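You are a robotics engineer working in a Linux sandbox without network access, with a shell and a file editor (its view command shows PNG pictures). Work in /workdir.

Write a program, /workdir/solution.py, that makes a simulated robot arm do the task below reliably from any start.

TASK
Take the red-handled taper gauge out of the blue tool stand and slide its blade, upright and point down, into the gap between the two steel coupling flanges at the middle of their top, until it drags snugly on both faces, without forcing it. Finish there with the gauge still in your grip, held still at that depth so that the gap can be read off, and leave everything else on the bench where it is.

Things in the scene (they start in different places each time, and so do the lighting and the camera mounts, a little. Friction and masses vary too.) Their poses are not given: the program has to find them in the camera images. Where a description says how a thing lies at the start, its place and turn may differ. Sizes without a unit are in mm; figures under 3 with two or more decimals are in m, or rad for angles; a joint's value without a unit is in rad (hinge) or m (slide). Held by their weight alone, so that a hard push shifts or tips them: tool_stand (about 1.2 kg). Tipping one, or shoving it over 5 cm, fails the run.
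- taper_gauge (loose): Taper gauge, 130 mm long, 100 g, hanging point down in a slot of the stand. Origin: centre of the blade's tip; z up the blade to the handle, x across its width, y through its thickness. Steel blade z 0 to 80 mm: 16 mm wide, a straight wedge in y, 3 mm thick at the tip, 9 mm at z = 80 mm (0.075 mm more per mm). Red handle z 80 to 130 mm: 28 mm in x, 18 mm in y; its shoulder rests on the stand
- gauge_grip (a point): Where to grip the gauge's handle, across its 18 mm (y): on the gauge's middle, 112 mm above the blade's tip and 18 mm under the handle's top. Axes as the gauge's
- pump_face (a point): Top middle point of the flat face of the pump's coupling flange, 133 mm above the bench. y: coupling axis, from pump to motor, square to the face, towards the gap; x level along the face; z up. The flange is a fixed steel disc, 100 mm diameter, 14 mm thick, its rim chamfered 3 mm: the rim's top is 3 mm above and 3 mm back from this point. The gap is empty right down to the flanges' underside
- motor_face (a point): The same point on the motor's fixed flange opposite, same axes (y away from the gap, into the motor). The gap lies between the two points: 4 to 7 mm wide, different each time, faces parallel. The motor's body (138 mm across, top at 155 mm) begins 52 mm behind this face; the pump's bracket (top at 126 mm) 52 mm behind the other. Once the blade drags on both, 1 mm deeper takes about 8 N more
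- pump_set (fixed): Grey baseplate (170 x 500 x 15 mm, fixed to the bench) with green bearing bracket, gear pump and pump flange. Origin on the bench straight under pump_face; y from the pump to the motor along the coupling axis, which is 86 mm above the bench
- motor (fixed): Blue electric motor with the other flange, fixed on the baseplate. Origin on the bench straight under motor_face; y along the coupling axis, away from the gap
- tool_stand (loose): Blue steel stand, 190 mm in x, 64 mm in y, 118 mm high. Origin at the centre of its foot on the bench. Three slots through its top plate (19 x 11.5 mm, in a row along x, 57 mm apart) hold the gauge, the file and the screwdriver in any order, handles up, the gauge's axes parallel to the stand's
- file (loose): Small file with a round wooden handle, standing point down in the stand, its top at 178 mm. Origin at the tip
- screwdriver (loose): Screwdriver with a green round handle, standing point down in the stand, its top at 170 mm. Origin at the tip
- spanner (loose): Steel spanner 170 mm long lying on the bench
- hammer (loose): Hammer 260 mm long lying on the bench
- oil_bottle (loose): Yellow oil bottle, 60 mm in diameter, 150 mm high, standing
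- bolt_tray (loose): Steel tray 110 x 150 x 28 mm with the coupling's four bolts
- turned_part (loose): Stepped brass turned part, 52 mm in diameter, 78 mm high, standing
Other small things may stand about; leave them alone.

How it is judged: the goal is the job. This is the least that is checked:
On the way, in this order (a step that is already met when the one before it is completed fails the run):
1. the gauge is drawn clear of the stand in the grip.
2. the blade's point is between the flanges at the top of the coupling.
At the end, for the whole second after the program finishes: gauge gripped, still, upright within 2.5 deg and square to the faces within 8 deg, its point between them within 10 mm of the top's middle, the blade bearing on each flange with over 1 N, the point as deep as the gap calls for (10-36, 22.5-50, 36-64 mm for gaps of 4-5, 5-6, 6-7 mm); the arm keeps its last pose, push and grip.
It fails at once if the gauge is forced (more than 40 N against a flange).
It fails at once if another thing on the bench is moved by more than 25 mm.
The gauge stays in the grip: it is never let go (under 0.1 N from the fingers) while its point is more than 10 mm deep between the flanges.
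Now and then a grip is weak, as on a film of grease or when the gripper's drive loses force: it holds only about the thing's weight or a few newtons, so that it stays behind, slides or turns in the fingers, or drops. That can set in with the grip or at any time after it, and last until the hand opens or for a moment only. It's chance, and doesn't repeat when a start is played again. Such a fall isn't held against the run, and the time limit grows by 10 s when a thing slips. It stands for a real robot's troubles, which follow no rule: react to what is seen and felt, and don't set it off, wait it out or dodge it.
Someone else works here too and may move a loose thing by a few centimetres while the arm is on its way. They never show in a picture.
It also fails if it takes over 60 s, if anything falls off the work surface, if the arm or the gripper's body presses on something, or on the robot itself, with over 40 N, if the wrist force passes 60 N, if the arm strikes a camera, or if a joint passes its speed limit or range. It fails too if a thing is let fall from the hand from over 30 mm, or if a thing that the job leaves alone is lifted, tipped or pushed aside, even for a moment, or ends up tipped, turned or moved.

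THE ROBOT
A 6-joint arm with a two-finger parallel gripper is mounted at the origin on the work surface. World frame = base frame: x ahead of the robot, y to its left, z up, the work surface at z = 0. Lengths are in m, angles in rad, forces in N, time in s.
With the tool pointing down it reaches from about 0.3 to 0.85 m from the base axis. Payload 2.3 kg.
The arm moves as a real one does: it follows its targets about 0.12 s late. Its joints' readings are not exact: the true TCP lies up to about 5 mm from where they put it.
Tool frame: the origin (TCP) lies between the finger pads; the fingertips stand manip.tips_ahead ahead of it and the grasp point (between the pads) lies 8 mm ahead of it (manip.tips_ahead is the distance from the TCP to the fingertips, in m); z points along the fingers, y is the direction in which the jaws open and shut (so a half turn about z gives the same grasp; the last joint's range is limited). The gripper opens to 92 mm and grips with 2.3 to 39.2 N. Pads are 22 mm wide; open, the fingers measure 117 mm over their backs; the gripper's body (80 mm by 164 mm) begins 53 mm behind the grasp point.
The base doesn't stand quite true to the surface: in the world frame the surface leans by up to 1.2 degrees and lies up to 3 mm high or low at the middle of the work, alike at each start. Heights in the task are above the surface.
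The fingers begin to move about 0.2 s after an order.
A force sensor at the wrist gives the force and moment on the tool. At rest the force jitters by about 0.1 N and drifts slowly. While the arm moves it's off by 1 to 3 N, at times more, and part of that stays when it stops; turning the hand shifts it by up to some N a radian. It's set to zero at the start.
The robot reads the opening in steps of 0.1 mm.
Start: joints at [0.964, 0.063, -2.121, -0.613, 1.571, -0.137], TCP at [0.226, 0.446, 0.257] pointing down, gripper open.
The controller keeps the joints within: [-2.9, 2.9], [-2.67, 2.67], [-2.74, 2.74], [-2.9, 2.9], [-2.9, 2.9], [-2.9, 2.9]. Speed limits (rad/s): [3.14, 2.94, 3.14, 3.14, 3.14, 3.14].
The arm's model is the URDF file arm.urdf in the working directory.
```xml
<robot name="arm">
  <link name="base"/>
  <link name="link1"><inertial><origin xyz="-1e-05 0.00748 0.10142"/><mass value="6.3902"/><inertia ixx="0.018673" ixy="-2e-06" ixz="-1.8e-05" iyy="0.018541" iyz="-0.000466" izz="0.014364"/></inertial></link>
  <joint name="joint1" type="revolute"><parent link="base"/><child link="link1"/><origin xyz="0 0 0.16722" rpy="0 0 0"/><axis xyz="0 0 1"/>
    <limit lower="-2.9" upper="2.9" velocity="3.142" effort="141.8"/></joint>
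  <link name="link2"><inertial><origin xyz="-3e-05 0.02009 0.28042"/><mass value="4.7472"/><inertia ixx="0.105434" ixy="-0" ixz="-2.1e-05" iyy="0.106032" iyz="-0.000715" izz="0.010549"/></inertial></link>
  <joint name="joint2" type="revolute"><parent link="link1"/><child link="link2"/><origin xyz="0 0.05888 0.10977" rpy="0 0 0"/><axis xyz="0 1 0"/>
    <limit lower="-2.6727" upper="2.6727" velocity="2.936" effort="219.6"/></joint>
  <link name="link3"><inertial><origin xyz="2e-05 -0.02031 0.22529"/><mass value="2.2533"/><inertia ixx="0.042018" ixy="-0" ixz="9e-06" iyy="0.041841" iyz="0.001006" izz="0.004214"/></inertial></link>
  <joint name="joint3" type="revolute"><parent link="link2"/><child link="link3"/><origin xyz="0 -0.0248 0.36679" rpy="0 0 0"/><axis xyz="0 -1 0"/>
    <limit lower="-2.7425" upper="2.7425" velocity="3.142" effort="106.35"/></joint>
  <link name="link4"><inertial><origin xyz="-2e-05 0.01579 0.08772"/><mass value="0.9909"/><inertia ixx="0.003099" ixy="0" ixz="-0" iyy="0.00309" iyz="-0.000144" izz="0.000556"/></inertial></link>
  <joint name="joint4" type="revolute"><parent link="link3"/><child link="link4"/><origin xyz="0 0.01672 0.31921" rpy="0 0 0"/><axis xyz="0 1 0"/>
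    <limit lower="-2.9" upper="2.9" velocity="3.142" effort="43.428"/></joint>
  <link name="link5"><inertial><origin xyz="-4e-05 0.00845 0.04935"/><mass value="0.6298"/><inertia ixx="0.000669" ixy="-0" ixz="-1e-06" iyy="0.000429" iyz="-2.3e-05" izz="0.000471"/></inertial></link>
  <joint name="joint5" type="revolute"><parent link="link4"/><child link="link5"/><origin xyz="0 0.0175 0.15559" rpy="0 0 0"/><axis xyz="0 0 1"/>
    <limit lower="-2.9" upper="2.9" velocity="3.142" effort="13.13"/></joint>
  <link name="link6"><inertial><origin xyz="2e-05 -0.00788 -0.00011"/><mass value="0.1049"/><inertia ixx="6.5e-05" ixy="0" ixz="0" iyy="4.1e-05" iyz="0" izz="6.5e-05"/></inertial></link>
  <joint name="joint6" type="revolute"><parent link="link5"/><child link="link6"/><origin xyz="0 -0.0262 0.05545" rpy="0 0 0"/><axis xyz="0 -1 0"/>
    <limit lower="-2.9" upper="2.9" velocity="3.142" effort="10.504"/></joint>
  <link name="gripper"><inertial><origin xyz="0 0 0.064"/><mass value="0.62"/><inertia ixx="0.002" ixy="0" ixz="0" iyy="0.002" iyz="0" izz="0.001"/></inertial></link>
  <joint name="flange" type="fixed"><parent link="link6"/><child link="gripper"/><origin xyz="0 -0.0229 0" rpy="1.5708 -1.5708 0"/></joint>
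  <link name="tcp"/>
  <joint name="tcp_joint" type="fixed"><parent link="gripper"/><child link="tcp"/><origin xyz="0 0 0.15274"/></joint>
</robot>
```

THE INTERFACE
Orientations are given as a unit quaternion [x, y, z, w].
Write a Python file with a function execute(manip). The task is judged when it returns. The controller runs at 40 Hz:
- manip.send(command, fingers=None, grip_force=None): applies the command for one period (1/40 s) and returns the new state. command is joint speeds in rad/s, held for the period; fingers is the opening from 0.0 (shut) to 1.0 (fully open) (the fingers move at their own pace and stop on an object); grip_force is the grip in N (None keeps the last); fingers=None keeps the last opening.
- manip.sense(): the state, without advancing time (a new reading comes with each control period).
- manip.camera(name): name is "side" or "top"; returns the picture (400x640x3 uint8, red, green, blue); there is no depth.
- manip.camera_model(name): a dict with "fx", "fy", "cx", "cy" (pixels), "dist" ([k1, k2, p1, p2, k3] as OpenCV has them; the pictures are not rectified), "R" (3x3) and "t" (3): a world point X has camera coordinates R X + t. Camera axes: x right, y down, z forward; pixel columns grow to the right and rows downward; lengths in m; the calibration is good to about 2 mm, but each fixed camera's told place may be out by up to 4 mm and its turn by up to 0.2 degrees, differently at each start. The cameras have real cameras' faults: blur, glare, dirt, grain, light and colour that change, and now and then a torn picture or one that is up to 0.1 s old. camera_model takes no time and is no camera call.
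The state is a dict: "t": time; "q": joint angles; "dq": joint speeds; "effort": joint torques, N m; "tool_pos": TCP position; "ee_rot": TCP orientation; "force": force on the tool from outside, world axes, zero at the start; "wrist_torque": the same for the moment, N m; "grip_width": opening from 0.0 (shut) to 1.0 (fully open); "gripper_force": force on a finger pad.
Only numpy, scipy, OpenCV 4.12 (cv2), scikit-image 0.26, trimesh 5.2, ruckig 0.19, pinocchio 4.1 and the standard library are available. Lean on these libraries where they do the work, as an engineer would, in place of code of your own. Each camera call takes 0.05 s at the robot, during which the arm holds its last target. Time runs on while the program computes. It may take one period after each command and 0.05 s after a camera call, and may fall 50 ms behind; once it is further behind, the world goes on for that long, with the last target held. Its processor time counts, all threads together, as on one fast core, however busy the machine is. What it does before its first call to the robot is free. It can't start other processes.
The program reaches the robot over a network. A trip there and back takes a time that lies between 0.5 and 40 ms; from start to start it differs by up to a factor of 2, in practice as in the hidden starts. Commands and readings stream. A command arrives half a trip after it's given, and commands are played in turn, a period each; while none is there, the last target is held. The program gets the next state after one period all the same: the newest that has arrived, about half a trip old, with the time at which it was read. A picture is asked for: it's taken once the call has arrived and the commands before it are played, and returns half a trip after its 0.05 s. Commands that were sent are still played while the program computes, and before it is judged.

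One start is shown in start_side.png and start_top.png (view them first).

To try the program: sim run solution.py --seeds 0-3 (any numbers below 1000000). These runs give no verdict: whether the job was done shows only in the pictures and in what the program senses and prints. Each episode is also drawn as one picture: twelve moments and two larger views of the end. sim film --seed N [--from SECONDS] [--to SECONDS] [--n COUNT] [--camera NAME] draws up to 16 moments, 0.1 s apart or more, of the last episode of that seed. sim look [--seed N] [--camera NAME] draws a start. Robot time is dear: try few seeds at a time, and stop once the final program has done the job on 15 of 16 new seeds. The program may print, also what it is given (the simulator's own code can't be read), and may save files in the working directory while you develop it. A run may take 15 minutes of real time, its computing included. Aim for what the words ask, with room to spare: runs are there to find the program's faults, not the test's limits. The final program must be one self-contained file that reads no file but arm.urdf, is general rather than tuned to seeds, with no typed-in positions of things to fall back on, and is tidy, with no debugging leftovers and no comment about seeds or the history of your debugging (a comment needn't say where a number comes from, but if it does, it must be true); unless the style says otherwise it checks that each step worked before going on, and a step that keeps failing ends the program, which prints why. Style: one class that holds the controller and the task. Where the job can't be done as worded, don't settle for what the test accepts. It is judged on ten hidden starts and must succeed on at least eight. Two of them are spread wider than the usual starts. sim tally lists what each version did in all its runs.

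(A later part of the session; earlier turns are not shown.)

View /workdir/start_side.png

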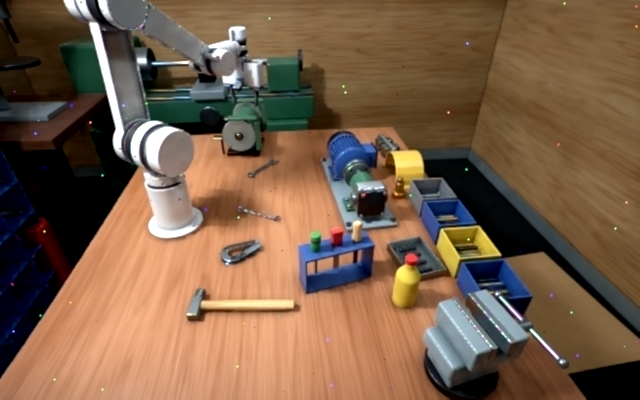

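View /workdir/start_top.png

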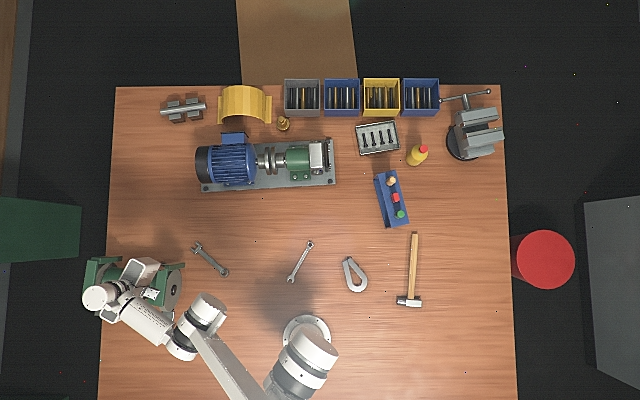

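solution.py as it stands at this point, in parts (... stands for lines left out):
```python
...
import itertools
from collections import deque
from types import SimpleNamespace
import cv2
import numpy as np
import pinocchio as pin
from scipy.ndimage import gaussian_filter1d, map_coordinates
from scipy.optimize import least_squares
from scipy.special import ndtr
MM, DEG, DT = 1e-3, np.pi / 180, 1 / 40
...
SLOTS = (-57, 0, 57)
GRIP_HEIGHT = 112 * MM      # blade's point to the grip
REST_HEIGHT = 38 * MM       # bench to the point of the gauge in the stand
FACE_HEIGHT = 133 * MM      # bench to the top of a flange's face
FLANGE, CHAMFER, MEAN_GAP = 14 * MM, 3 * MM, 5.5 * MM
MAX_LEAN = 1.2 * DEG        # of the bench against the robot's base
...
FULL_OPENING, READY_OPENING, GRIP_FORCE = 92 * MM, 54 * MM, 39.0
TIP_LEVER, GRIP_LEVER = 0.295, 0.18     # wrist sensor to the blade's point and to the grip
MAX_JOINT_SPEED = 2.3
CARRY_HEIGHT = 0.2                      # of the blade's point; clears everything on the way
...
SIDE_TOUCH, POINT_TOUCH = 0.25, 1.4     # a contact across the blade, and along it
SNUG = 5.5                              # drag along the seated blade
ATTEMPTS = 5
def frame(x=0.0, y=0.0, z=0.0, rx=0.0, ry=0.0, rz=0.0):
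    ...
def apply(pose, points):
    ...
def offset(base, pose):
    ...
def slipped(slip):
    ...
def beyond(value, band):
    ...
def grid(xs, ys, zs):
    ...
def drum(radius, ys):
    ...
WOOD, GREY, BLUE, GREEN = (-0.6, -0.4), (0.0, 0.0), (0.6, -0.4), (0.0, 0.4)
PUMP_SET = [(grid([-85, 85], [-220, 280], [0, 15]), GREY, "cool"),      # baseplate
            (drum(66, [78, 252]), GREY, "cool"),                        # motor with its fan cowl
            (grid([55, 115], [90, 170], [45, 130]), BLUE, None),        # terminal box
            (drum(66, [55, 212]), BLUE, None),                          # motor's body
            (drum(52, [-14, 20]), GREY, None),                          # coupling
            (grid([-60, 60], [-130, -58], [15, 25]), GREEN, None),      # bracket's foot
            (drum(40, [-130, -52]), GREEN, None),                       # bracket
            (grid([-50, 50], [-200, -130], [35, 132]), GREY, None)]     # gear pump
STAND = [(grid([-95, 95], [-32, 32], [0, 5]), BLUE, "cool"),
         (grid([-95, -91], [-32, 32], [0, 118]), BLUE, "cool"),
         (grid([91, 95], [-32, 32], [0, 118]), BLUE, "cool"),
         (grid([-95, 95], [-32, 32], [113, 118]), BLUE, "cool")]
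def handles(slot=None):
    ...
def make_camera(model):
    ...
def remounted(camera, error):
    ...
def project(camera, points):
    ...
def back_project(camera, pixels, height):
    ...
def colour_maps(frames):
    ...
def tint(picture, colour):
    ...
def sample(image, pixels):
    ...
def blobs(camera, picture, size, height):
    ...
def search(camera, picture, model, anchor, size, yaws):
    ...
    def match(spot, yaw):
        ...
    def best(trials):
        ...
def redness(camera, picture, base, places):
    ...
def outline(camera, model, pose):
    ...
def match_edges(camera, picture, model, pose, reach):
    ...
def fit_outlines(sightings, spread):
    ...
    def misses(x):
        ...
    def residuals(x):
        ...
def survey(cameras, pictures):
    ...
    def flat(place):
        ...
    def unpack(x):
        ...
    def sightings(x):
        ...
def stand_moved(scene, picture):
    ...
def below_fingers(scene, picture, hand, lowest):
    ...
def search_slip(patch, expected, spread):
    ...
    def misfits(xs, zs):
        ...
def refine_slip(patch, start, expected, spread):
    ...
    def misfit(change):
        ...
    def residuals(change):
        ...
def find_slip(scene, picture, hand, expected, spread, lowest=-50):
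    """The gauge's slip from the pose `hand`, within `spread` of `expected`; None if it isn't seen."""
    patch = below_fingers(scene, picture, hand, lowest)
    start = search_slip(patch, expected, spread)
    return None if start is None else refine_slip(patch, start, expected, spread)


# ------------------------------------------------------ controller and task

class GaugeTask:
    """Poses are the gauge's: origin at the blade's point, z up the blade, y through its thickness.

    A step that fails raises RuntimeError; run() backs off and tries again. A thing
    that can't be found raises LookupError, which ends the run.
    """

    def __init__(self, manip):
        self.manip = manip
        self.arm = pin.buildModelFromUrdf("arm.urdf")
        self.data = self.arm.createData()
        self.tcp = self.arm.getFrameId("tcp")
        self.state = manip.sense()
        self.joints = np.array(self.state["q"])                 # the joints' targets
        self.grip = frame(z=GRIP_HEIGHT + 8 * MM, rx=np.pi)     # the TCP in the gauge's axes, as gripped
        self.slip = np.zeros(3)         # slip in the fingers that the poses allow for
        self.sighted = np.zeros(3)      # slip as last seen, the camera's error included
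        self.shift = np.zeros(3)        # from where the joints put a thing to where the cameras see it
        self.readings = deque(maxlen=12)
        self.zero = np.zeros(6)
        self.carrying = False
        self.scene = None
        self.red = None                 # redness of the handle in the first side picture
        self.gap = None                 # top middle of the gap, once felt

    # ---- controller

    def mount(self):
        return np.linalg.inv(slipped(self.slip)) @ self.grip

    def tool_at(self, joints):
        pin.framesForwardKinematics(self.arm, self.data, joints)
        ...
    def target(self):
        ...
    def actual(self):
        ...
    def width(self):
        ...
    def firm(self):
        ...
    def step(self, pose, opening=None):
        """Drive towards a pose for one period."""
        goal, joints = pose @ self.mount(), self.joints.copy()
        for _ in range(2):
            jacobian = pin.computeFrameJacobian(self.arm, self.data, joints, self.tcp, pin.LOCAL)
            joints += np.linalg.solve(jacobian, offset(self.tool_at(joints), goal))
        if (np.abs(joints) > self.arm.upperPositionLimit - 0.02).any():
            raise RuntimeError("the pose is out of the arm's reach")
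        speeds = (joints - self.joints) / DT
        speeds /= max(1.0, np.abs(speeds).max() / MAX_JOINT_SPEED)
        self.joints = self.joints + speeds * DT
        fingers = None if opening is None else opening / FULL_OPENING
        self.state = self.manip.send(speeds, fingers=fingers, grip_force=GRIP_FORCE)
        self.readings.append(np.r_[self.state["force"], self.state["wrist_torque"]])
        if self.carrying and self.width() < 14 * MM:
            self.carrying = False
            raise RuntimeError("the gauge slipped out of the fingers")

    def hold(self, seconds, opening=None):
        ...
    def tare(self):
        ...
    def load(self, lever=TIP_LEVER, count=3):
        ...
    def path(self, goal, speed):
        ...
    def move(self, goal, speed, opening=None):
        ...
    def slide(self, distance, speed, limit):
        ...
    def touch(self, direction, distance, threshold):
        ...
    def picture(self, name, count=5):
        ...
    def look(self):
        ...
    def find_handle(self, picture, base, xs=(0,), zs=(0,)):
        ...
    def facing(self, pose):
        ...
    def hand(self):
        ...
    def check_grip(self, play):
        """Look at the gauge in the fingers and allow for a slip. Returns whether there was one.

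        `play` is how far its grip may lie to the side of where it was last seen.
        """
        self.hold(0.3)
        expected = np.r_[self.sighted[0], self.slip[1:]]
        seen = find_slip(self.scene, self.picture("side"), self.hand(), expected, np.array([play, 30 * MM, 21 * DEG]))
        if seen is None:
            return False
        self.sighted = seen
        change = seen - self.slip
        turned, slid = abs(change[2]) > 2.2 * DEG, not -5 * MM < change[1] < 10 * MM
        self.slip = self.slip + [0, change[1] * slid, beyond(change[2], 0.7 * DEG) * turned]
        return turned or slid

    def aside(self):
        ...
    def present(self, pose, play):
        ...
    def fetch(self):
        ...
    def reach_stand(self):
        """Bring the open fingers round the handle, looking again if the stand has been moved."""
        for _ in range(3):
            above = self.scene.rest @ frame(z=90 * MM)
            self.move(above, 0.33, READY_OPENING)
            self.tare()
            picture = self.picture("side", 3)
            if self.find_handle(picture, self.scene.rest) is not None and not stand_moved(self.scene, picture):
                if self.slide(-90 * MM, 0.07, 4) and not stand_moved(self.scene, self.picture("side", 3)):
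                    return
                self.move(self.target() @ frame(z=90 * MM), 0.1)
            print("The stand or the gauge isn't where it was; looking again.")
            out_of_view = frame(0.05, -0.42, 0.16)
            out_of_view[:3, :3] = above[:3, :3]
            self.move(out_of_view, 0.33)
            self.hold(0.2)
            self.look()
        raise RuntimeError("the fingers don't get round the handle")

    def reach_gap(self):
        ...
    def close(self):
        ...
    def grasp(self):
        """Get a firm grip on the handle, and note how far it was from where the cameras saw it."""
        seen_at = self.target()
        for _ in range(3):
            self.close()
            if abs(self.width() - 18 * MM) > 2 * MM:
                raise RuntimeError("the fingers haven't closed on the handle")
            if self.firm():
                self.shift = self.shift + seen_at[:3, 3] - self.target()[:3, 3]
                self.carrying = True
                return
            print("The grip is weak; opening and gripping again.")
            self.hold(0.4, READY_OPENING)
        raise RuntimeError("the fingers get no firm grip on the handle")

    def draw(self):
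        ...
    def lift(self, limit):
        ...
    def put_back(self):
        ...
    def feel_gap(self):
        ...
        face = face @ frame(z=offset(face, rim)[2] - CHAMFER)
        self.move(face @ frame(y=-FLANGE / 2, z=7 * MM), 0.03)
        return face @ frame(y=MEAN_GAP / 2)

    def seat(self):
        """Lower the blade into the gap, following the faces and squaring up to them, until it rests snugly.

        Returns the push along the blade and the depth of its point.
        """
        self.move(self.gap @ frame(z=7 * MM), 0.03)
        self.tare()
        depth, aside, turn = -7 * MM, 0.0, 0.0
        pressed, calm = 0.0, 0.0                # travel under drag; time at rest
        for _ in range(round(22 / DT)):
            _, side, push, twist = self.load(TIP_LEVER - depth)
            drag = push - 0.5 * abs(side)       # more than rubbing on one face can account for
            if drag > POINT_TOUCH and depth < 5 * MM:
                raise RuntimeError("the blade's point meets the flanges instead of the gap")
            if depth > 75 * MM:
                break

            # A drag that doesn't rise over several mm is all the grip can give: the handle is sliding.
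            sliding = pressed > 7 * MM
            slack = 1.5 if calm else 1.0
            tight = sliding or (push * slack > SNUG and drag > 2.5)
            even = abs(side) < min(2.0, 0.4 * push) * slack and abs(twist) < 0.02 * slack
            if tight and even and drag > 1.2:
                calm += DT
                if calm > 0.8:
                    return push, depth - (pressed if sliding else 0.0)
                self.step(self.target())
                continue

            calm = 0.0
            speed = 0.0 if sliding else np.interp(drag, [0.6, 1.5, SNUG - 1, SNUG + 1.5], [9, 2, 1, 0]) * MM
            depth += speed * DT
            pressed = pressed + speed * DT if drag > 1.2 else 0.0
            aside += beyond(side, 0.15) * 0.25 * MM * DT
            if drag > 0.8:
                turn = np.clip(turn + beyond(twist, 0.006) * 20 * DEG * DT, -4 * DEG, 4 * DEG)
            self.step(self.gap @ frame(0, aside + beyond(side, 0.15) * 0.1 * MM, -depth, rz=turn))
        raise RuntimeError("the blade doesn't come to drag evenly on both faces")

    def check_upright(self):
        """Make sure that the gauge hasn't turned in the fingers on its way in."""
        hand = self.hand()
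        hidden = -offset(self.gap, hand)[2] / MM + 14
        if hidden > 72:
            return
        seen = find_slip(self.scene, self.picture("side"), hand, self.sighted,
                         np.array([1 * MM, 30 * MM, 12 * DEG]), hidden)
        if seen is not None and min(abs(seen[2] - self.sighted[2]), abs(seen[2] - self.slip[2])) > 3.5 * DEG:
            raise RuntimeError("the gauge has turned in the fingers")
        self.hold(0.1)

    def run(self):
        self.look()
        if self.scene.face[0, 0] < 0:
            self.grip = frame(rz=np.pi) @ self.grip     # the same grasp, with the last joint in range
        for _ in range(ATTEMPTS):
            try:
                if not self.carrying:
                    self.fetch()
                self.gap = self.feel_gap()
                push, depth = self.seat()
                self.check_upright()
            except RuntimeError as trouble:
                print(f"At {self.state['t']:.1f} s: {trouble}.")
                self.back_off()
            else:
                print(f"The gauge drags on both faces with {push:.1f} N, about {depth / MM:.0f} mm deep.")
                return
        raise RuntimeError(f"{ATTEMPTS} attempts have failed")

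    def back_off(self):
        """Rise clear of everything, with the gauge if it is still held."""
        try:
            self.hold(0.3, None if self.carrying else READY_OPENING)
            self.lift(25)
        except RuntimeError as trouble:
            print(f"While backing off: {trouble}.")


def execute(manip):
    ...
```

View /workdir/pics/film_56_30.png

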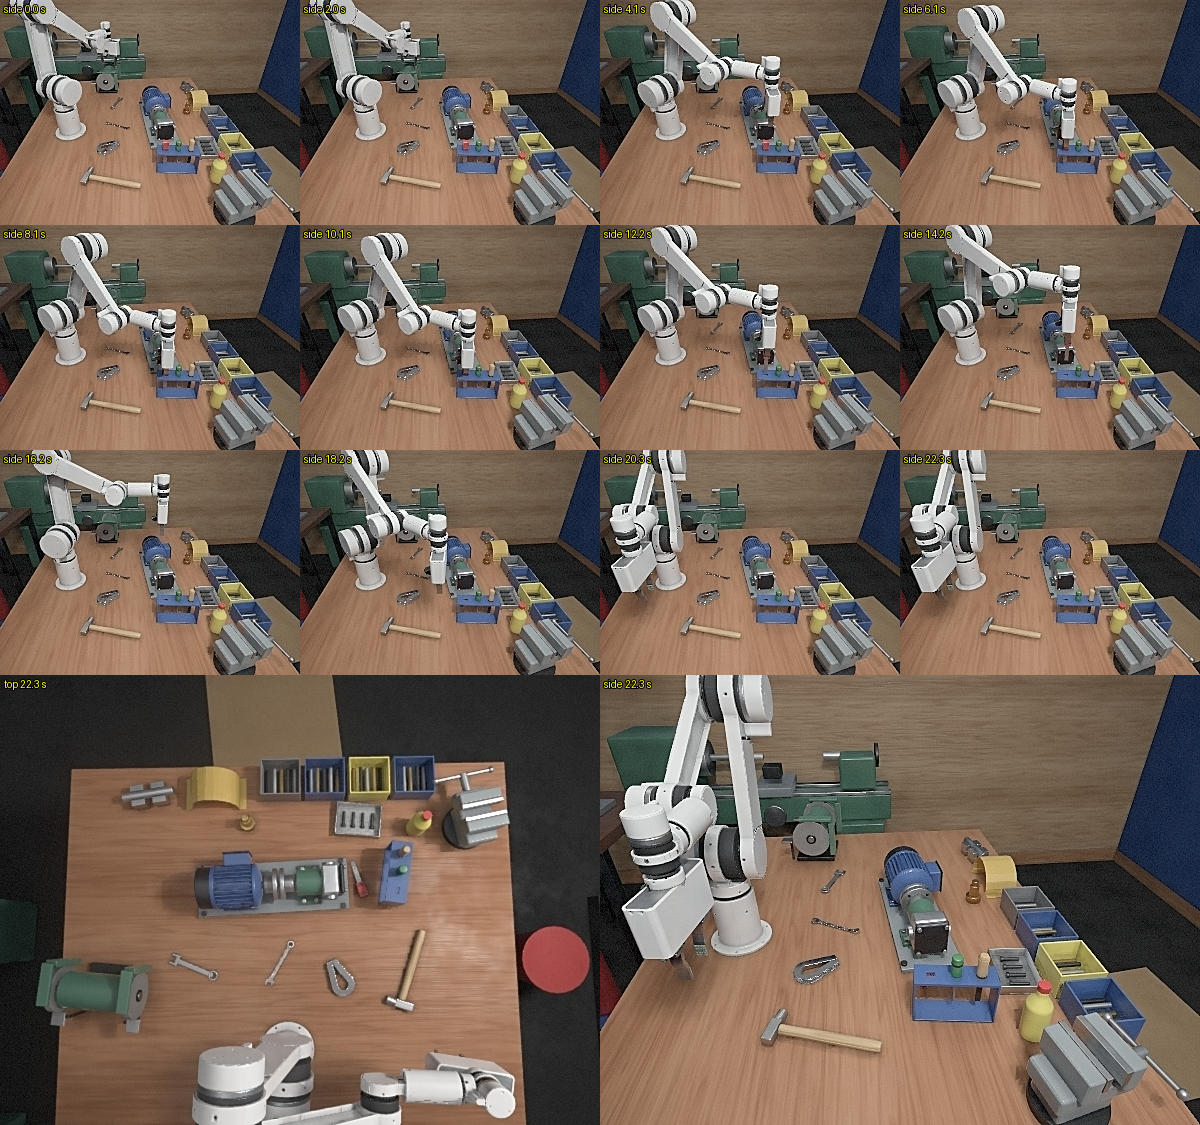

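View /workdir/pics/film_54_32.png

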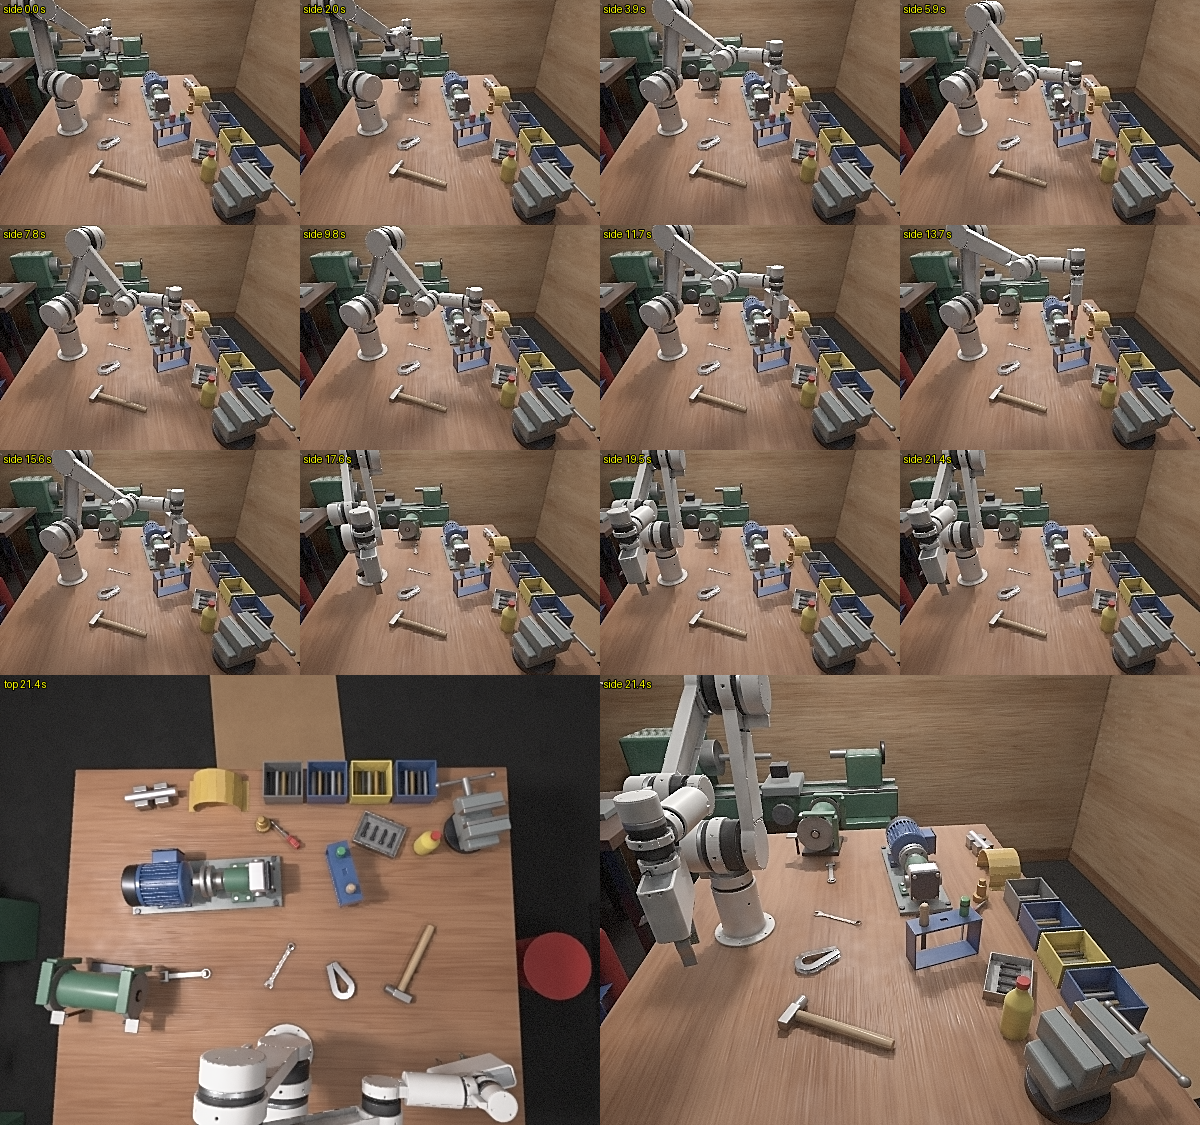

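```bash
cd /workdir; python - <<'E'
s=open('solution.py').read()
def rep(a,b,n=1):
    global s
    assert s.count(a)==n,(a,s.count(a))
    s=s.replace(a,b)
rep('''        self.state = self.manip.send(speeds, fingers=fingers, grip_force=GRIP_FORCE)
''','''        was_firm = self.firm()
        self.state = self.manip.send(speeds, fingers=fingers, grip_force=GRIP_FORCE)
''')
rep('''        if self.carrying and self.width() < 14 * MM:''','''        if self.carrying and was_firm and not self.firm():
            self.say("the grip has weakened")
        if self.carrying and self.width() < 14 * MM:''')
rep('''    # ---- controller
''','''    def say(self, news):
        print(f"{self.state['t']:.1f} s: {news}")

    # ---- controller
''')
rep('''        if seen is None:
            return False
        self.sighted = seen''','''        if seen is None:
            self.say("the blade can't be made out in the picture; going on by feel")
            return False
        self.sighted = seen''')
rep('''        self.slip = self.slip + [0, change[1] * slid, beyond(change[2], 0.7 * DEG) * turned]
''','''        if turned or slid:
            self.say(f"the gauge has slid {change[1] / MM:.0f} mm and turned {change[2] / DEG:.1f} deg in the fingers")
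            self.slip = self.slip + [0, change[1] * slid, beyond(change[2], 0.7 * DEG) * turned]
''')
rep('''print("The stand or the gauge isn't where it was; looking again.")''','''self.say("the stand or the gauge isn't where it was; looking again")''')
rep('''print("The grip is weak; opening and gripping again.")''','''self.say("the grip is weak; opening and gripping again")''')
rep('''print(f"At {self.state['t']:.1f} s: {trouble}.")''','''self.say(trouble)''')
rep('''print(f"While backing off: {trouble}.")''','''self.say(trouble)''')
rep('''                push, depth = self.seat()
''','''                depth = self.seat()
''')
rep('''                print(f"The gauge drags on both faces with {push:.1f} N, about {depth / MM:.0f} mm deep.")
''','''                _, side, push, _ = self.load(TIP_LEVER - depth)
                self.say(f"done: about {depth / MM:.0f} mm deep, dragging with {push:.1f} N, {side:.1f} N sideways")
''')
rep("return push, depth - (pressed","return depth - (pressed")
rep("Returns the push along the blade and the depth of its point.","Returns the depth of its point.")
rep('''        self.hold(0.1)

    def run(self):
''','''        self.hold(0.1)

    # ---- the whole job

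    def run(self):
''')
open('solution.py','w').write(s)
E
awk 'length>120{print FILENAME": "FNR}' solution.py; wc -l solution.py; sed -n '1,/^class GaugeTask/p' solution.py
```

```text
828 solution.py
"""Take the taper gauge from its stand and slide it snugly into the coupling's gap.

The cameras place the stand and the pump set to within a few mm, which is not enough
for a 4 mm gap. The rest is done by feel: the hand centres itself on the handle, the
blade touches the pump's flange from behind and from above, and it then follows the
faces down until it drags. The side camera checks how the gauge sits in the fingers.
"""
import itertools
from collections import deque
from types import SimpleNamespace

import cv2
import numpy as np
import pinocchio as pin
from scipy.ndimage import gaussian_filter1d, map_coordinates
from scipy.optimize import least_squares
from scipy.special import ndtr

MM, DEG, DT = 1e-3, np.pi / 180, 1 / 40

# The things; lengths without MM are in mm.
SLOTS = (-57, 0, 57)
GRIP_HEIGHT = 112 * MM      # blade's point to the grip
REST_HEIGHT = 38 * MM       # bench to the point of the gauge in the stand
FACE_HEIGHT = 133 * MM      # bench to the top of a flange's face
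FLANGE, CHAMFER, MEAN_GAP = 14 * MM, 3 * MM, 5.5 * MM
MAX_LEAN = 1.2 * DEG        # of the bench against the robot's base

# The robot.
FULL_OPENING, READY_OPENING, GRIP_FORCE = 92 * MM, 54 * MM, 39.0
TIP_LEVER, GRIP_LEVER = 0.295, 0.18     # wrist sensor to the blade's point and to the grip
MAX_JOINT_SPEED = 2.3
CARRY_HEIGHT = 0.2                      # of the blade's point; clears everything on the way

# Forces in N.
SIDE_TOUCH, POINT_TOUCH = 0.25, 1.4     # a contact across the blade, and along it
SNUG = 5.5                              # drag along the seated blade

ATTEMPTS = 5


# ---------------------------------------------------------------- geometry

def frame(x=0.0, y=0.0, z=0.0, rx=0.0, ry=0.0, rz=0.0):
    """4x4 pose from a translation and a rotation vector."""
    pose = np.eye(4)
    pose[:3, :3] = pin.exp3(np.array([rx, ry, rz], float))
    pose[:3, 3] = x, y, z
    return pose


def apply(pose, points):
    return points @ pose[:3, :3].T + pose[:3, 3]


def offset(base, pose):
    """Translation and rotation vector of a pose in the axes of another."""
    relative = np.linalg.inv(base) @ pose
    return np.r_[relative[:3, 3], pin.log3(relative[:3, :3])]


def slipped(slip):
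    """Where a slip (x, z, turn about the grip) puts the gauge, in the axes it was gripped in."""
    return frame(slip[0], 0, slip[1] + GRIP_HEIGHT, ry=slip[2]) @ frame(z=-GRIP_HEIGHT)


def beyond(value, band):
    """The part of a value that lies outside a dead band."""
    return value - np.clip(value, -band, band)


def grid(xs, ys, zs):
    """All combinations of coordinates given in mm, as points in m."""
    return np.array(list(itertools.product(xs, ys, zs)), float) * MM


def drum(radius, ys):
    """Cylinder about the coupling's axis."""
    angles = np.linspace(0, 2 * np.pi, 24, endpoint=False)
    return np.vstack([grid([radius * np.cos(a)], ys, [86 + radius * np.sin(a)]) for a in angles])


# A model is a list of convex parts (corners, paint, edge); a part hides those before it.
# A paint is a rough (cool, green) tint; edge names the colour map that shows the part's outline.
WOOD, GREY, BLUE, GREEN = (-0.6, -0.4), (0.0, 0.0), (0.6, -0.4), (0.0, 0.4)
PUMP_SET = [(grid([-85, 85], [-220, 280], [0, 15]), GREY, "cool"),      # baseplate
            (drum(66, [78, 252]), GREY, "cool"),                        # motor with its fan cowl
            (grid([55, 115], [90, 170], [45, 130]), BLUE, None),        # terminal box
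            (drum(66, [55, 212]), BLUE, None),                          # motor's body
            (drum(52, [-14, 20]), GREY, None),                          # coupling
            (grid([-60, 60], [-130, -58], [15, 25]), GREEN, None),      # bracket's foot
            (drum(40, [-130, -52]), GREEN, None),                       # bracket
            (grid([-50, 50], [-200, -130], [35, 132]), GREY, None)]     # gear pump
STAND = [(grid([-95, 95], [-32, 32], [0, 5]), BLUE, "cool"),
         (grid([-95, -91], [-32, 32], [0, 118]), BLUE, "cool"),
         (grid([91, 95], [-32, 32], [0, 118]), BLUE, "cool"),
         (grid([-95, 95], [-32, 32], [113, 118]), BLUE, "cool")]


def handles(slot=None):
    """The tools' handles on the stand; `slot` holds the gauge."""
    return [(grid([x - 14, x + 14], [-9, 9], [118, 168]), WOOD, "red") if x == slot
            else (grid([x - 11, x + 11], [-11, 11], [118, 175]), WOOD, None) for x in SLOTS]


# ---------------------------------------------------- cameras and pictures

def make_camera(model):
    view = np.eye(4)
    view[:3, :3], view[:3, 3] = model["R"], model["t"]
    matrix = np.array([[model["fx"], 0, model["cx"]], [0, model["fy"], model["cy"]], [0, 0, 1]])
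    return SimpleNamespace(matrix=matrix, dist=np.array(model["dist"], float), view=view)


def remounted(camera, error):
    return SimpleNamespace(matrix=camera.matrix, dist=camera.dist, view=frame(*error) @ camera.view)


def project(camera, points):
    """As cv2.projectPoints, without the cost of its Jacobian."""
    local = apply(camera.view, points)
    x, y = local[..., 0] / local[..., 2], local[..., 1] / local[..., 2]
    k1, k2, p1, p2, k3 = camera.dist
    r = x * x + y * y
    radial = 1 + r * (k1 + r * (k2 + r * k3))
    bent = np.stack([x * radial + 2 * p1 * x * y + p2 * (r + 2 * x * x),
                     y * radial + 2 * p2 * x * y + p1 * (r + 2 * y * y)], -1)
    return bent * np.diag(camera.matrix)[:2] + camera.matrix[:2, 2]


def back_project(camera, pixels, height):
    rays = cv2.undistortPoints(pixels.reshape(-1, 1, 2).astype(float), camera.matrix, camera.dist)[:, 0]
    world = np.linalg.inv(camera.view)
    rays = np.c_[rays, np.ones(len(rays))] @ world[:3, :3].T
    return world[:3, 3] + rays * ((height - world[2, 3]) / rays[:, 2:])


def colour_maps(frames):
    """Colour-opponent maps of a stack of frames, evened for flicker and rid of outliers."""
    stack = np.array(frames, np.float32)
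    level = stack.mean(axis=(1, 2, 3), keepdims=True) + 1
    stack *= np.median(level) / level
    rgb = (stack.sum(0) - stack.max(0) - stack.min(0)) / (len(stack) - 2)
    r, g, b = np.moveaxis(rgb, -1, 0)
    return {"rgb": rgb, "light": (r + g + b) / 3, "cool": b - r,
            "green": g - np.maximum(r, b), "red": r - g - np.abs(g - b)}


def tint(picture, colour):
    """A colour map made independent of brightness."""
    return picture[colour] / (picture["light"] + 25)


def sample(image, pixels):
    return map_coordinates(image, [pixels[..., 1], pixels[..., 0]], order=1, mode="nearest")


# ------------------------------------------------------------ rough search

def blobs(camera, picture, size, height):
    """World points, within the arm's reach, of the strongest cool-coloured blobs."""
    image = tint(picture, "cool")
    band = cv2.GaussianBlur(image, (0, 0), size) - cv2.GaussianBlur(image, (0, 0), 2.5 * size)
    rows, cols = np.nonzero(band == cv2.dilate(band, np.ones((15, 15))))
    order = np.argsort(-band[rows, cols])
    points = back_project(camera, np.c_[cols, rows][order], height)
    reach = np.hypot(points[:, 0], points[:, 1])
    return points[(reach > 0.25) & (reach < 0.9)][:20]


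def search(camera, picture, model, anchor, size, yaws):
    """Place [x, y, yaw] at which a painted model, its anchor near a blob, best matches the top picture.

    Normalised correlation is blind to the loss of contrast from haze or glare.
    """
    def match(spot, yaw):
        pose = frame(*spot, rz=yaw) @ frame(*-anchor)
        pixels = project(camera, apply(pose, corners)) / 2 - 0.25 + margin
        low, high = pixels.min(0).astype(int) - 2, pixels.max(0).astype(int) + 4
        template = np.full((*(high - low)[::-1], 2), WOOD, np.float32)
        for part, (_, paint, _) in zip(np.split(pixels - low, ends), model):
            cv2.fillConvexPoly(template, cv2.convexHull(np.int32(part * 16)), paint, shift=4)
        window = chroma[low[1] - reach:high[1] + reach, low[0] - reach:high[0] + reach]
        _, score, _, place = cv2.minMaxLoc(cv2.matchTemplate(window, template, cv2.TM_CCOEFF_NORMED))
        pixel = project(camera, spot) + 2 * (np.array(place) - reach)
        return score, back_project(camera, pixel, anchor[2])[0], yaw

    def best(trials):
        return max(trials, key=lambda trial: trial[0])

    reach, margin = 7, 100
    chroma = cv2.resize(np.dstack([tint(picture, "cool"), tint(picture, "green")]), None, fx=0.5, fy=0.5,
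                        interpolation=cv2.INTER_AREA)
    chroma = np.pad(chroma, ((margin,), (margin,), (0,)))
    corners = np.vstack([part[0] for part in model])
    ends = np.cumsum([len(part[0]) for part in model])[:-1]
    rough = [best(match(spot, yaw) for yaw in yaws) for spot in blobs(camera, picture, size, anchor[2])]
    _, spot, yaw = best(match(spot, yaw + turn * DEG) for _, spot, yaw in rough for turn in (-4, -2, 0, 2, 4))
    return np.r_[apply(frame(*spot, rz=yaw), -anchor)[:2], yaw]


def redness(camera, picture, base, places):
    """How red the handle's place is, for a gauge upright at each of some places in the axes of `base`."""
    handle = places[:, None] + grid(range(-12, 13, 4), [0], range(82, 130, 4))
    return sample(tint(picture, "red").clip(0), project(camera, apply(base, handle))).mean(1)


# ------------------------------------------- outline fit in both pictures

def outline(camera, model, pose):
    """Per coloured part: its visible outline as model points, pixels and outward normals."""
    hulls = []
    for corners, _, colour in model:
        pixels = project(camera, apply(pose, corners))
        order = cv2.convexHull(pixels.astype(np.float32), returnPoints=False)[:, 0]
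        sides = np.roll(pixels[order], -1, 0) - pixels[order]
        lengths = np.linalg.norm(sides, axis=1) + 1e-9
        normals = np.c_[sides[:, 1], -sides[:, 0]] / lengths[:, None]
        hulls.append((corners[order], pixels[order], normals, lengths, colour))
    for k, (corners, hull, normals, lengths, colour) in enumerate(hulls):
        if colour is None:
            continue
        ends = np.r_[0, np.cumsum(lengths)]
        along = np.arange(0.5, ends[-1], 1.5)
        side = np.searchsorted(ends, along) - 1
        share = ((along - ends[side]) / lengths[side])[:, None]
        points, pixels = (v[side] * (1 - share) + np.roll(v, -1, 0)[side] * share for v in (corners, hull))
        outside = pixels + normals[side]
        visible = np.ones(len(side), bool)
        for j, (_, other, other_normals, _, other_colour) in enumerate(hulls):
            if j > k or (j < k and other_colour == colour):
                visible &= ((outside[:, None] - other) * other_normals).sum(-1).max(1) > 0.5
        if visible.any():
            yield points[visible], pixels[visible], normals[side][visible], colour


def match_edges(camera, picture, model, pose, reach):
    """Strongest colour edge within `reach` pixels of each outline point: points, pixels, normals, weights."""
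    steps = np.arange(-reach - 1, reach + 1.01, 0.25)
    matches = [(np.empty((0, 3)), np.empty((0, 2)), np.empty((0, 2)), np.empty(0))]
    for points, pixels, normals, colour in outline(camera, model, pose):
        profile = sample(picture[colour], pixels[:, None] + steps[:, None] * normals[:, None])
        drop = -4 * gaussian_filter1d(profile, 3, axis=1, order=1, mode="nearest")
        best = drop[:, 4:-4].argmax(1) + 4
        before, peak, after = (drop[np.arange(len(best)), best + i] for i in (-1, 0, 1))
        found = (peak >= before) & (peak >= after) & (peak > 2)
        shift = steps[best] + 0.125 * (before - after) / np.minimum(before - 2 * peak + after, -1e-6)
        weights = found * np.clip(peak / max(np.percentile(peak, 70), 2), 0, 1)
        matches.append((points, pixels + (shift * found)[:, None] * normals, normals, weights))
    return [np.concatenate(column) for column in zip(*matches)]


def fit_outlines(sightings, spread):
    """Fit x so that sightings(x), a list of (camera, picture, model, pose), lies on the colour edges.

    `spread` is the prior deviation of x about zero. Returns x and, per sighting,
    the share of the outline that fits.
    """
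    def misses(x):
        return [((project(camera, apply(pose, points)) - pixels) * normals).sum(1)
                for (camera, _, _, pose), (points, pixels, normals, _) in zip(sightings(x * spread), matches)]

    def residuals(x):
        miss, scale = np.concatenate(misses(x)), reach / 4
        cauchy = np.sign(miss) * scale * np.sqrt(np.log1p((miss / scale) ** 2))
        return np.r_[np.concatenate([match[3] for match in matches]) * cauchy / 0.8, x]

    x = np.zeros(len(spread))
    for reach in (8, 5, 3, 2, 1.5):
        matches = [match_edges(*sighting, reach) for sighting in sightings(x * spread)]
        x = least_squares(residuals, x, x_scale="jac", ftol=1e-3, max_nfev=8).x
    fitting = [(np.abs(miss) < 1) & (match[3] > 0.2) for miss, match in zip(misses(x), matches)]
    return x * spread, [fits.sum() / max(len(fits), 1) for fits in fitting]


def survey(cameras, pictures):
    """Fit the bench's lean, the pump set, the stand and the mounts of the (top, side) cameras together.

    Returns None if either thing isn't found.
    """
    def flat(place):
        return frame(place[0], place[1], rz=place[2])

    def unpack(x):
        lean = x[1:3] / max(1.0, np.linalg.norm(x[1:3]) / MAX_LEAN)
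        bench = frame(*middle, x[0], *lean) @ frame(*-middle)
        return ([remounted(camera, error) for camera, error in zip(cameras, x[9:].reshape(2, 6))],
                [bench @ flat(pump + x[3:6]), bench @ flat(stand + x[6:9])])

    def sightings(x):
        mounted, poses = unpack(x)
        return [(*view, *thing) for view in zip(mounted, pictures) for thing in zip(models, poses)]

    top = cameras[0], pictures[0]
    pump = search(*top, PUMP_SET, np.array([10, 135, 120]) * MM, 9, np.arange(0, 360, 10) * DEG)
    stand = search(*top, STAND + handles(), np.array([0, 0, 80]) * MM, 6, np.arange(0, 180, 10) * DEG)
    slots = grid(SLOTS, [0], [REST_HEIGHT / MM])
    slot = SLOTS[sum(redness(*view, flat(stand), slots) for view in zip(cameras, pictures)).argmax()]
    middle = (pump[:2] + stand[:2]) / 2
    screen = apply(np.linalg.inv(flat(pump)) @ flat(stand), grid([-103, 103], [-40, 40], [0, 150]))
    models = PUMP_SET + [(screen, BLUE, None)], STAND + handles(slot)
    spread = np.array([2 * MM, 0.7 * DEG, 0.7 * DEG] + [20 * MM, 20 * MM, 5 * DEG] * 2
                      + ([2.5 * MM] * 3 + [0.1 * DEG] * 3) * 2)
    x, (pump_top, stand_top, _, stand_side) = fit_outlines(sightings, spread)
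    if pump_top < 0.7 or stand_top + stand_side < 1.2:
        return None
    (_, side), (pump, stand) = unpack(x)
    rest = stand @ frame(slot * MM, 0, REST_HEIGHT)
    if rest[:3, 0] @ pump[:3, 0] < 0:
        rest = rest @ frame(rz=np.pi)
    return SimpleNamespace(face=pump @ frame(z=FACE_HEIGHT), stand=stand, rest=rest, side=side, backdrop=pictures[1])


# ------------------------------------------- checks with the side camera

def stand_moved(scene, picture):
    """Whether the stand has left the place where the survey saw it."""
    corners = project(scene.side, apply(scene.stand, grid([-100, 100], [-35, 35], [0, 110])))
    reach, margin = 20, 100
    before, now = (np.pad(tint(p, "cool"), margin) for p in (scene.backdrop, picture))
    (left, top), (right, bottom) = (end.astype(int) + margin for end in (corners.min(0), corners.max(0)))
    match = cv2.matchTemplate(now[top - reach:bottom + reach, left - reach:right + reach],
                              before[top:bottom, left:right], cv2.TM_CCOEFF_NORMED)
    _, likeness, _, place = cv2.minMaxLoc(match)
    return likeness < 0.4 or np.abs(np.subtract(place, reach)).max() > 1


def below_fingers(scene, picture, hand, lowest):
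    """The picture and the survey's backdrop, resampled in the gauge's plane from `lowest` mm up to the fingers."""
    eye = offset(hand, np.linalg.inv(scene.side.view))[:3] - [0, 0, 60 * MM]
    skew, pitch = np.abs(eye[[0, 2]] / eye[1])
    xs, zs = np.arange(-70, 71, 2), np.arange(lowest, 100 - 24 * pitch, 2)
    points = grid(xs, [0], zs)
    pixels = project(scene.side, apply(hand, points))
    now, before = (np.stack([sample(p["rgb"][..., c], pixels) for c in range(3)], -1)
                   for p in (picture, scene.backdrop))
    before *= np.median((now + 5) / (before + 5), axis=0)
    noise = 0.08 * now.mean() + 3
    return SimpleNamespace(points=points, shape=(len(xs), len(zs)), now=now / noise, before=before / noise,
                           skew=skew, pitch=pitch, blur=0.5 * np.linalg.norm(eye) / scene.side.matrix[0, 0])


def search_slip(patch, expected, spread):
    """The slip, on a grid, at which one flat colour best replaces the backdrop; None if it does so nowhere."""
    def misfits(xs, zs):
        """Per slip: how badly the backdrop, and one flat colour, explain these points of the gauge."""
        x, _, z = (grid(xs, [0], zs) - [0, 0, GRIP_HEIGHT]).T
        sin, cos = np.sin(slips[:, 2:]), np.cos(slips[:, 2:])
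        places = slips[:, :1] + x * cos + z * sin, slips[:, 1:2] - x * sin + z * cos + GRIP_HEIGHT
        cells = [np.rint((place - first) / (2 * MM)).astype(int) for place, first in zip(places, patch.points[0, ::2])]
        inside = np.all([(cell >= 0) & (cell < size) for cell, size in zip(cells, patch.shape)], axis=0)
        index = np.ravel_multi_index(cells, patch.shape, mode="clip")
        colours = patch.now[index]
        flat = (colours * inside[..., None]).sum(1, keepdims=True) / inside.sum(1).clip(1)[:, None, None]
        return [(np.log1p(((colours - guess) ** 2).sum(-1)) * inside).sum(1) for guess in (patch.before[index], flat)]

    steps = [np.arange(-(s // d), s // d + 1) * d for s, d in zip(spread, (2 * MM, 3 * MM, 1.5 * DEG))]
    changes = np.array(list(itertools.product(*steps)))
    slips = expected + changes
    along = np.arange(3, 75, 6)
    blade = np.subtract(*misfits([-5, 5], along))
    handle = np.subtract(*misfits([-10, -3, 3, 10], [80]))
    score = blade + handle.clip(0) - 0.3 * misfits([-14, 14], along[:-1])[0]
    score[(np.abs(changes) > [5 * MM, 7 * MM, 3.5 * DEG]).any(1)] *= 0.7
    return slips[score.argmax()] if score.max() > 8 else None


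def refine_slip(patch, start, expected, spread):
    """Fit the slip by laying an evenly coloured blade and handle over the backdrop."""
    def misfit(change):
        x, _, z = apply(np.linalg.inv(slipped(start + change * unit)), points).T
        handle = (ndtr((14 * MM + 8 * MM * patch.skew - np.abs(x)) / patch.blur)
                  * ndtr((z - 80 * MM + 6 * MM * patch.pitch) / patch.blur))
        blade = (ndtr((8 * MM + (1.5 * MM + 0.0375 * z) * patch.skew - np.abs(x)) / patch.blur)
                 * ndtr(z / patch.blur + 0.3) * (1 - handle))
        errors = []
        for now, before in zip(patch.now[near].T, patch.before[near].T):
            behind = before * (1 - blade - handle)
            layers = np.c_[handle, blade, blade * points[:, 2], behind, behind * points[:, 2]]
            shades = np.linalg.lstsq(layers * weights[:, None], now * weights, rcond=None)[0]
            errors.append(layers @ shades - now)
        return np.array(errors)

    def residuals(change):
        return np.r_[(misfit(change) * weights).ravel(), 10 * (start + change * unit - expected) / spread]

    local = apply(np.linalg.inv(slipped(start)), patch.points)
    near = (np.abs(local[:, 0]) < 24 * MM) & (local[:, 2] > -14 * MM)
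    points, weights = patch.points[near], np.ones(near.sum())
    unit, change = np.array([MM, MM, DEG]), np.zeros(3)
    for _ in range(3):
        change = least_squares(residuals, change, ftol=1e-3, max_nfev=6).x
        weights = 1 / np.sqrt(1 + (misfit(change) ** 2).sum(0))
    return start + change * unit


def find_slip(scene, picture, hand, expected, spread, lowest=-50):
    """The gauge's slip from the pose `hand`, within `spread` of `expected`; None if it isn't seen."""
    patch = below_fingers(scene, picture, hand, lowest)
    start = search_slip(patch, expected, spread)
    return None if start is None else refine_slip(patch, start, expected, spread)


# ------------------------------------------------------ controller and task

class GaugeTask:
```

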